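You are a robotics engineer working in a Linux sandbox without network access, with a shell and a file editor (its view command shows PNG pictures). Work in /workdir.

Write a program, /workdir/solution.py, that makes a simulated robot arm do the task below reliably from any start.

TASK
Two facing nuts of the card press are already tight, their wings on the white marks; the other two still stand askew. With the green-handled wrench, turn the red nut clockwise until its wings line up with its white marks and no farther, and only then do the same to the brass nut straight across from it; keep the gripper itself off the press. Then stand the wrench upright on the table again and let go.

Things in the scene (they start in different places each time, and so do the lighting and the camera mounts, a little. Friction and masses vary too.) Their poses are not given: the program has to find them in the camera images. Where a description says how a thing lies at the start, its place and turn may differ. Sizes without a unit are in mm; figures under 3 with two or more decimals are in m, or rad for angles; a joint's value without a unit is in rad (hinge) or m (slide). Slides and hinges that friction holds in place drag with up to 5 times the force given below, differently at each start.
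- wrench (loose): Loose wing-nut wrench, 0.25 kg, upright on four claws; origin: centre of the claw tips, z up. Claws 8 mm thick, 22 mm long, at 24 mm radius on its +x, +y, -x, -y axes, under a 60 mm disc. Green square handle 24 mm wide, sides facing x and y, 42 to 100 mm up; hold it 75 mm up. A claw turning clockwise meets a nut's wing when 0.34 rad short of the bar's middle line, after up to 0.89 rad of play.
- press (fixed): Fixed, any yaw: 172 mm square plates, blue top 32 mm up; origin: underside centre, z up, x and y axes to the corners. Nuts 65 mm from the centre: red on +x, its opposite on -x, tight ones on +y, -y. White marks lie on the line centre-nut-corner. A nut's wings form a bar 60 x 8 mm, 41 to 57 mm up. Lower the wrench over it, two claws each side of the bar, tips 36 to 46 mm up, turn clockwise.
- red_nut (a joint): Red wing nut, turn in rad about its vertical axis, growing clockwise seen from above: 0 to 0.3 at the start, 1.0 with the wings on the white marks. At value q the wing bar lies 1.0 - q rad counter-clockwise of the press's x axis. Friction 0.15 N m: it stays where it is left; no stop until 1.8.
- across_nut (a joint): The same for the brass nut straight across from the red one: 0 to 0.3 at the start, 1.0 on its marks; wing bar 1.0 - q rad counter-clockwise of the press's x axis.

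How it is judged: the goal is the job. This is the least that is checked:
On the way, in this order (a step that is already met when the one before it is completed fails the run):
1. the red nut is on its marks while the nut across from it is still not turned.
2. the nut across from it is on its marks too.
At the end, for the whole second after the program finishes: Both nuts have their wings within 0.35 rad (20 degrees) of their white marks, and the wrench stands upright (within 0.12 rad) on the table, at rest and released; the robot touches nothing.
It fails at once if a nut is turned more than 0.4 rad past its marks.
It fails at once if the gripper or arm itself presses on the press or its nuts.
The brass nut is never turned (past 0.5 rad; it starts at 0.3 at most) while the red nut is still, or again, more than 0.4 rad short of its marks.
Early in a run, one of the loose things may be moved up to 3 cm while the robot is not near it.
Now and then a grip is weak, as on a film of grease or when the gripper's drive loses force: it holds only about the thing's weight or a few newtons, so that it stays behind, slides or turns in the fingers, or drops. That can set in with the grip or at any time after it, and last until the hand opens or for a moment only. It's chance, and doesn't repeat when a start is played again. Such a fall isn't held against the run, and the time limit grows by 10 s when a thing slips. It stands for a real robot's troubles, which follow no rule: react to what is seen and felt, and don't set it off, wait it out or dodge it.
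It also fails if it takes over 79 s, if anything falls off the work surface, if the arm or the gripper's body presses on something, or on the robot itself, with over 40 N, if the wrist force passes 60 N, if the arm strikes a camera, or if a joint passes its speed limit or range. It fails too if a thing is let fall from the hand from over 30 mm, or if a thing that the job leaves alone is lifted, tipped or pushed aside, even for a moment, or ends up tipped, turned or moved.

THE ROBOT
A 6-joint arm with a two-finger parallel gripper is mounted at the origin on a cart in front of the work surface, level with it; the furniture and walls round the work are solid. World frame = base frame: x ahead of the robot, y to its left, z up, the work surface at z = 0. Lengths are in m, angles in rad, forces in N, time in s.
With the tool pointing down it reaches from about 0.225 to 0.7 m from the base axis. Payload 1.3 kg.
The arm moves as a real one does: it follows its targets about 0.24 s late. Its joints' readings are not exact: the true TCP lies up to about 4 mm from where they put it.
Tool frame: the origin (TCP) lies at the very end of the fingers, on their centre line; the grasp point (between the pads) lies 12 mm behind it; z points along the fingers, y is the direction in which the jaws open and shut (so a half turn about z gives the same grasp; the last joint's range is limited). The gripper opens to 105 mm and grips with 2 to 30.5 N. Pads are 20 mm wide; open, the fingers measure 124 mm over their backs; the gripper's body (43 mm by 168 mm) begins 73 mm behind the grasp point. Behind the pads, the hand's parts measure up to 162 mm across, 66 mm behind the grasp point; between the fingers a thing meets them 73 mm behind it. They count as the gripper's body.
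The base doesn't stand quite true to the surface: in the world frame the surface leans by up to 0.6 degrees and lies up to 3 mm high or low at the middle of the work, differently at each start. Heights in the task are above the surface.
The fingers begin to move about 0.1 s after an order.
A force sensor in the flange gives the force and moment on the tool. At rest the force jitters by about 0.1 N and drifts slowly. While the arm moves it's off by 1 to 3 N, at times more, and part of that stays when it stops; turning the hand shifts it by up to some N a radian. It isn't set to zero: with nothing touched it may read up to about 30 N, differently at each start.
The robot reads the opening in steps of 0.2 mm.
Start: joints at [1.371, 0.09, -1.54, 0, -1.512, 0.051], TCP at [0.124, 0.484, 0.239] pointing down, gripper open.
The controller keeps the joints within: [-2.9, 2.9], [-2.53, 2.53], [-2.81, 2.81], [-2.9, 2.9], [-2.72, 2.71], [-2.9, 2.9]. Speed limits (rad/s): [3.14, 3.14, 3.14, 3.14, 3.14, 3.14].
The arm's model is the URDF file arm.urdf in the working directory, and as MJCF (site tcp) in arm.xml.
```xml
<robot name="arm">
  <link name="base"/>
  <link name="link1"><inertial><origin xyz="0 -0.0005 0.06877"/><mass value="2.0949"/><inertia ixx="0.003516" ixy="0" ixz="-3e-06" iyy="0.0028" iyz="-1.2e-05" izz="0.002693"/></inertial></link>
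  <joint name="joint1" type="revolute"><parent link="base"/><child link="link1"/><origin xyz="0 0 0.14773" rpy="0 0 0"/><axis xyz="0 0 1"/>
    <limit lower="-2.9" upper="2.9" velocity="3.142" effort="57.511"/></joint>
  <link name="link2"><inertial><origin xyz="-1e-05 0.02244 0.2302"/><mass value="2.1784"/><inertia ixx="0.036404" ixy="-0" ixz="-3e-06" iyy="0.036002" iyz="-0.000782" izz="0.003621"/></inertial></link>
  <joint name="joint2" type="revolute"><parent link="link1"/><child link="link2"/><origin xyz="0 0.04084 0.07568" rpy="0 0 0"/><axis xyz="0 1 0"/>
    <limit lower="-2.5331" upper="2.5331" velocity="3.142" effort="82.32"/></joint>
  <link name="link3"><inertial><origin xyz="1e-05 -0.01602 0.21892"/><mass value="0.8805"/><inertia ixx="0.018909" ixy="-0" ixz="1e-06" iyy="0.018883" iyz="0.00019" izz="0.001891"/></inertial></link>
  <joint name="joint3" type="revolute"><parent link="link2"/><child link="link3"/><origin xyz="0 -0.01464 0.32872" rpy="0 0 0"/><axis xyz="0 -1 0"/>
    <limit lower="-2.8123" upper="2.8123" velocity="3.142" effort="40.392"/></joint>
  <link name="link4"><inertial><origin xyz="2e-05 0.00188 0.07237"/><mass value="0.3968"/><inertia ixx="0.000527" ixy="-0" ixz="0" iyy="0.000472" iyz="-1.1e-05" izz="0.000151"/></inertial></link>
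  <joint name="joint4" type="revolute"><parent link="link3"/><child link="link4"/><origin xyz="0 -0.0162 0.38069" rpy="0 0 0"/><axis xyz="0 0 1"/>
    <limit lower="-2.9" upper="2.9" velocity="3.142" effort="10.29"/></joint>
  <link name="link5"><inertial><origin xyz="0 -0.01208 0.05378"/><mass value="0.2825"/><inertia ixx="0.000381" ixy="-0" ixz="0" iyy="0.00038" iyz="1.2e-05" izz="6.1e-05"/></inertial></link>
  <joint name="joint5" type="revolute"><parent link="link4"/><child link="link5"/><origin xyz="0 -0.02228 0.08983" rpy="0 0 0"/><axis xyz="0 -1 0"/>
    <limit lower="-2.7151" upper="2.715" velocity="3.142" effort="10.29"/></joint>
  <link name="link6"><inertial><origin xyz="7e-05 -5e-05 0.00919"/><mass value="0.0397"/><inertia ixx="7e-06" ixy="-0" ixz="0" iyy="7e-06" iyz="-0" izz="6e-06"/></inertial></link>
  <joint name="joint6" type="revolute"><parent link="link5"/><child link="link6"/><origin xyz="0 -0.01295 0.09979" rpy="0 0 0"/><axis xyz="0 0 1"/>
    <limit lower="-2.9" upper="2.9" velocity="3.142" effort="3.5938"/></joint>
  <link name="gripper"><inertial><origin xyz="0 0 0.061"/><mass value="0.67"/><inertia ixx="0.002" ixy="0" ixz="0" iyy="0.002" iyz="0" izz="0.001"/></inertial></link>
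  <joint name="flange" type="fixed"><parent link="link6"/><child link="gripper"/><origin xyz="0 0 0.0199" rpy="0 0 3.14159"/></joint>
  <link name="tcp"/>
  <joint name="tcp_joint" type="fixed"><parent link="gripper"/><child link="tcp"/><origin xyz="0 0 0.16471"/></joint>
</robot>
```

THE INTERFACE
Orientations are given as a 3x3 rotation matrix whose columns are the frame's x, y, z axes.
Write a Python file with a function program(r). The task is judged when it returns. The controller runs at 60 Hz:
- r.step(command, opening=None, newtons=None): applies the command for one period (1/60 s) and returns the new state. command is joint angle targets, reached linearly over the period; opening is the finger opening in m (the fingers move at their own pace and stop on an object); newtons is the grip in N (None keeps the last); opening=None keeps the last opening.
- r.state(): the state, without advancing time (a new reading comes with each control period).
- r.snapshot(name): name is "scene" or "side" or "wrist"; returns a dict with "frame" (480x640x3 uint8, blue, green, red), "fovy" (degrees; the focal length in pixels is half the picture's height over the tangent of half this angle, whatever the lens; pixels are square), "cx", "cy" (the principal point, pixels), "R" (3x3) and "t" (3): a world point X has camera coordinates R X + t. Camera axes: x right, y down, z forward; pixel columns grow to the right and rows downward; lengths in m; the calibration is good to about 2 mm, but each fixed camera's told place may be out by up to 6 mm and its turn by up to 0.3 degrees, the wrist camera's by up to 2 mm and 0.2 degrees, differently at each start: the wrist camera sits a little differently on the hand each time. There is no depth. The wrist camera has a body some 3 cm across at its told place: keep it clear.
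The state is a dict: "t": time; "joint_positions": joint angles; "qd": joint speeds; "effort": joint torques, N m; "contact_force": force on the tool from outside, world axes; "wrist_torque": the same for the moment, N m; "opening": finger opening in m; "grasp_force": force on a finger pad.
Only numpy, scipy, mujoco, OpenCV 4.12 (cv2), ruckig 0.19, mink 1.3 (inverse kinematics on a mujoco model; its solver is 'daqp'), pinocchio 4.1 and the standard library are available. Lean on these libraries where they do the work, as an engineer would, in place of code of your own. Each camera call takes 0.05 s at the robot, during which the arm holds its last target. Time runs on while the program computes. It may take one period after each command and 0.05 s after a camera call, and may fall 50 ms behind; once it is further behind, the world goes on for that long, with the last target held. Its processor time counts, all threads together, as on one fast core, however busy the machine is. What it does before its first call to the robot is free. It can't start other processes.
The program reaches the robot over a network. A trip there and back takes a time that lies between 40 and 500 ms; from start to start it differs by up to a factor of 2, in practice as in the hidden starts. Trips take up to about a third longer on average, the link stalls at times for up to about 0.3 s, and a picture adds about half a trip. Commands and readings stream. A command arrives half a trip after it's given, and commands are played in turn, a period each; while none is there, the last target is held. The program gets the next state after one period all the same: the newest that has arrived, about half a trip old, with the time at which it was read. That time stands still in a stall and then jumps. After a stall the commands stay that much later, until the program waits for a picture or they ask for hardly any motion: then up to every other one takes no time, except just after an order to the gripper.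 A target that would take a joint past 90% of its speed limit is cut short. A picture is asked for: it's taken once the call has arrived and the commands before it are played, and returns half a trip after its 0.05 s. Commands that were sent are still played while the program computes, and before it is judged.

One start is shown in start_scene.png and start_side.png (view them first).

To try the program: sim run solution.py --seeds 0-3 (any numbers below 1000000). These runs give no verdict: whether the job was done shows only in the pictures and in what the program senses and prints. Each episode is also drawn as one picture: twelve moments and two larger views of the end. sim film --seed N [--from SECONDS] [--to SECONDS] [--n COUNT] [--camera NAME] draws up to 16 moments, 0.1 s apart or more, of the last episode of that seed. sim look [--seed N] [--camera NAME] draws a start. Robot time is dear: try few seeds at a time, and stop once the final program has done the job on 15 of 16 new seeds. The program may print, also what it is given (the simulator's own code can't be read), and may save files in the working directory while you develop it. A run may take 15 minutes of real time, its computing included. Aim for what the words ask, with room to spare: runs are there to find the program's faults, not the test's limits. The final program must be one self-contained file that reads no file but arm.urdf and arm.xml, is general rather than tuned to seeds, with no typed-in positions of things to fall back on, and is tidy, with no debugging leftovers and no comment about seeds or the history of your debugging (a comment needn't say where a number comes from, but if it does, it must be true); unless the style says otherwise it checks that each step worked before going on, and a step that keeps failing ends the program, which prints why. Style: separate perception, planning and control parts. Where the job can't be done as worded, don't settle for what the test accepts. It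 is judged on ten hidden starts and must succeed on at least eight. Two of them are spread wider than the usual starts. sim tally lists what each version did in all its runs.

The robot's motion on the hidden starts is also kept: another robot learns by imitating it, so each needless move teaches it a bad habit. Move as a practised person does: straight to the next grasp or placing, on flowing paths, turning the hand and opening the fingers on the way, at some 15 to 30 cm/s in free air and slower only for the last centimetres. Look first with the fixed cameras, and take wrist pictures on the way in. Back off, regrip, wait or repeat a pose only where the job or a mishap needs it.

View /workdir/start_scene.png

View /workdir/start_side.png

```bash
cd /workdir; ls -la; cat arm.xml; sim --help; nproc; which python python3
```

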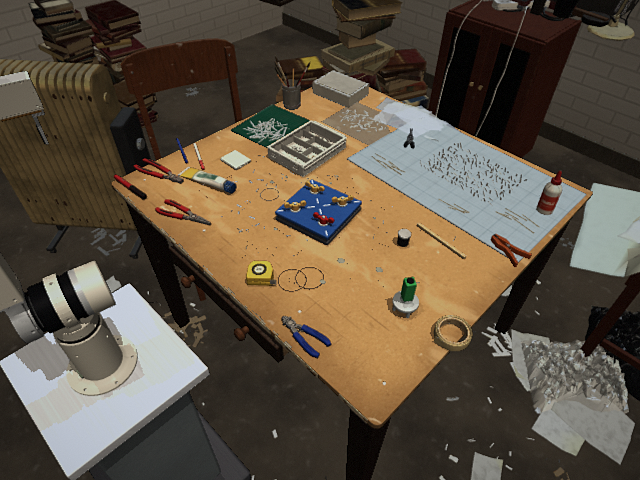

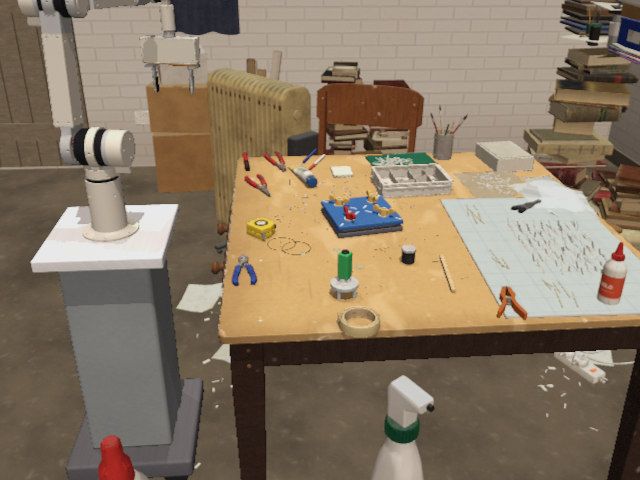

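```text
total 916
drwxr-xr-x  3 agent agent   4096 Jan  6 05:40 .
drwxr-xr-x 23 root  root    4096 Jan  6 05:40 ..
-rw-r--r--  1 agent agent   3019 Jan  1  1970 arm.urdf
-rw-r--r--  1 agent agent   2062 Jan  1  1970 arm.xml
drwxr-xr-x  2 agent agent   4096 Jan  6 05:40 pics
-rw-r--r--  1 agent agent 515170 Jan  1  1970 start_scene.png
-rw-r--r--  1 agent agent 400459 Jan  1  1970 start_side.png
<mujoco model="arm">
  <compiler angle="radian" eulerseq="XYZ"/>
  <worldbody>
    <body name="link1" pos="0 0 0.14773" euler="0 0 0">
      <joint name="joint1" axis="0 0 1" range="-2.9 2.9" armature="0.947"/>
      <inertial pos="0 -0.0005 0.06877" mass="2.0949" fullinertia="0.003516 0.0028 0.002693 0 -3e-06 -1.2e-05"/>
      <body name="link2" pos="0 0.04084 0.07568" euler="0 0 0">
        <joint name="joint2" axis="0 1 0" range="-2.5331 2.5331" armature="1.65"/>
        <inertial pos="-1e-05 0.02244 0.2302" mass="2.1784" fullinertia="0.036404 0.036002 0.003621 -0 -3e-06 -0.000782"/>
        <body name="link3" pos="0 -0.01464 0.32872" euler="0 0 0">
          <joint name="joint3" axis="0 -1 0" range="-2.8123 2.8123" armature="0.633"/>
          <inertial pos="1e-05 -0.01602 0.21892" mass="0.8805" fullinertia="0.018909 0.018883 0.001891 -0 1e-06 0.00019"/>
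          <body name="link4" pos="0 -0.0162 0.38069" euler="0 0 0">
            <joint name="joint4" axis="0 0 1" range="-2.9 2.9" armature="0.0417"/>
            <inertial pos="2e-05 0.00188 0.07237" mass="0.3968" fullinertia="0.000527 0.000472 0.000151 -0 0 -1.1e-05"/>
            <body name="link5" pos="0 -0.02228 0.08983" euler="0 0 0">
              <joint name="joint5" axis="0 -1 0" range="-2.7151 2.715" armature="0.0394"/>
              <inertial pos="0 -0.01208 0.05378" mass="0.2825" fullinertia="0.000381 0.00038 6.1e-05 -0 0 1.2e-05"/>
              <body name="link6" pos="0 -0.01295 0.09979" euler="0 0 0">
                <joint name="joint6" axis="0 0 1" range="-2.9 2.9" armature="0.00648"/>
                <inertial pos="7e-05 -5e-05 0.00919" mass="0.0397" fullinertia="7e-06 7e-06 6e-06 -0 0 -0"/>
                <body name="gripper" pos="0 0 0.0199" euler="0 0 3.14159">
                  <inertial pos="0 0 0.061" mass="0.67" diaginertia="0.002 0.002 0.001"/>
                  <site name="tcp" pos="0 0 0.16471"/>
                </body>
              </body>
            </body>
          </body>
        </body>
      </body>
    </body>
  </worldbody>
</mujoco>usage: sim [-h] {run,look,film,tally} ...

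positional arguments:
  {run,look,film,tally}

options:
  -h, --help            show this help message and exit
4
/bin/python
/bin/python3
```

```bash
cd /workdir; for c in run look film tally; do sim $c --help; done; ls pics; python -c "import cv2,scipy,mujoco,matplotlib;print(1)"; pip list 2>/dev/null
```

```bash
cd /workdir; sim look --seed 1; sim look --seed 2;sim look --seed 3 --camera wrist; ls pics
```

```text
usage: sim run [-h] [--seeds SEEDS] [--film] program

positional arguments:
  program

options:
  -h, --help     show this help message and exit
  --seeds SEEDS
  --film
usage: sim look [-h] [--seed SEED] [--camera CAMERA]

options:
  -h, --help       show this help message and exit
  --seed SEED
  --camera CAMERA
usage: sim film [-h] [--seed SEED] [--from START] [--to STOP] [--n N]
                [--camera CAMERA]

options:
  -h, --help       show this help message and exit
  --seed SEED
  --from START
  --to STOP
  --n N
  --camera CAMERA
usage: sim tally [-h] [program]

positional arguments:
  program

options:
  -h, --help  show this help message and exit
Traceback (most recent call last):
  File "<string>", line 1, in <module>
    import cv2,scipy,mujoco,matplotlib;print(1)
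    ^^^^^^^^^^^^^^^^^^^^^^^^^^^^^^^^^^
ModuleNotFoundError: No module named 'matplotlib'
```

```text
picture: /workdir/pics/look_1.png
picture: /workdir/pics/look_2.png
picture: /workdir/pics/look_3.png
look_1.png
look_2.png
look_3.png
```

View /workdir/pics/look_1.png

View /workdir/pics/look_2.png

View /workdir/pics/look_3.png

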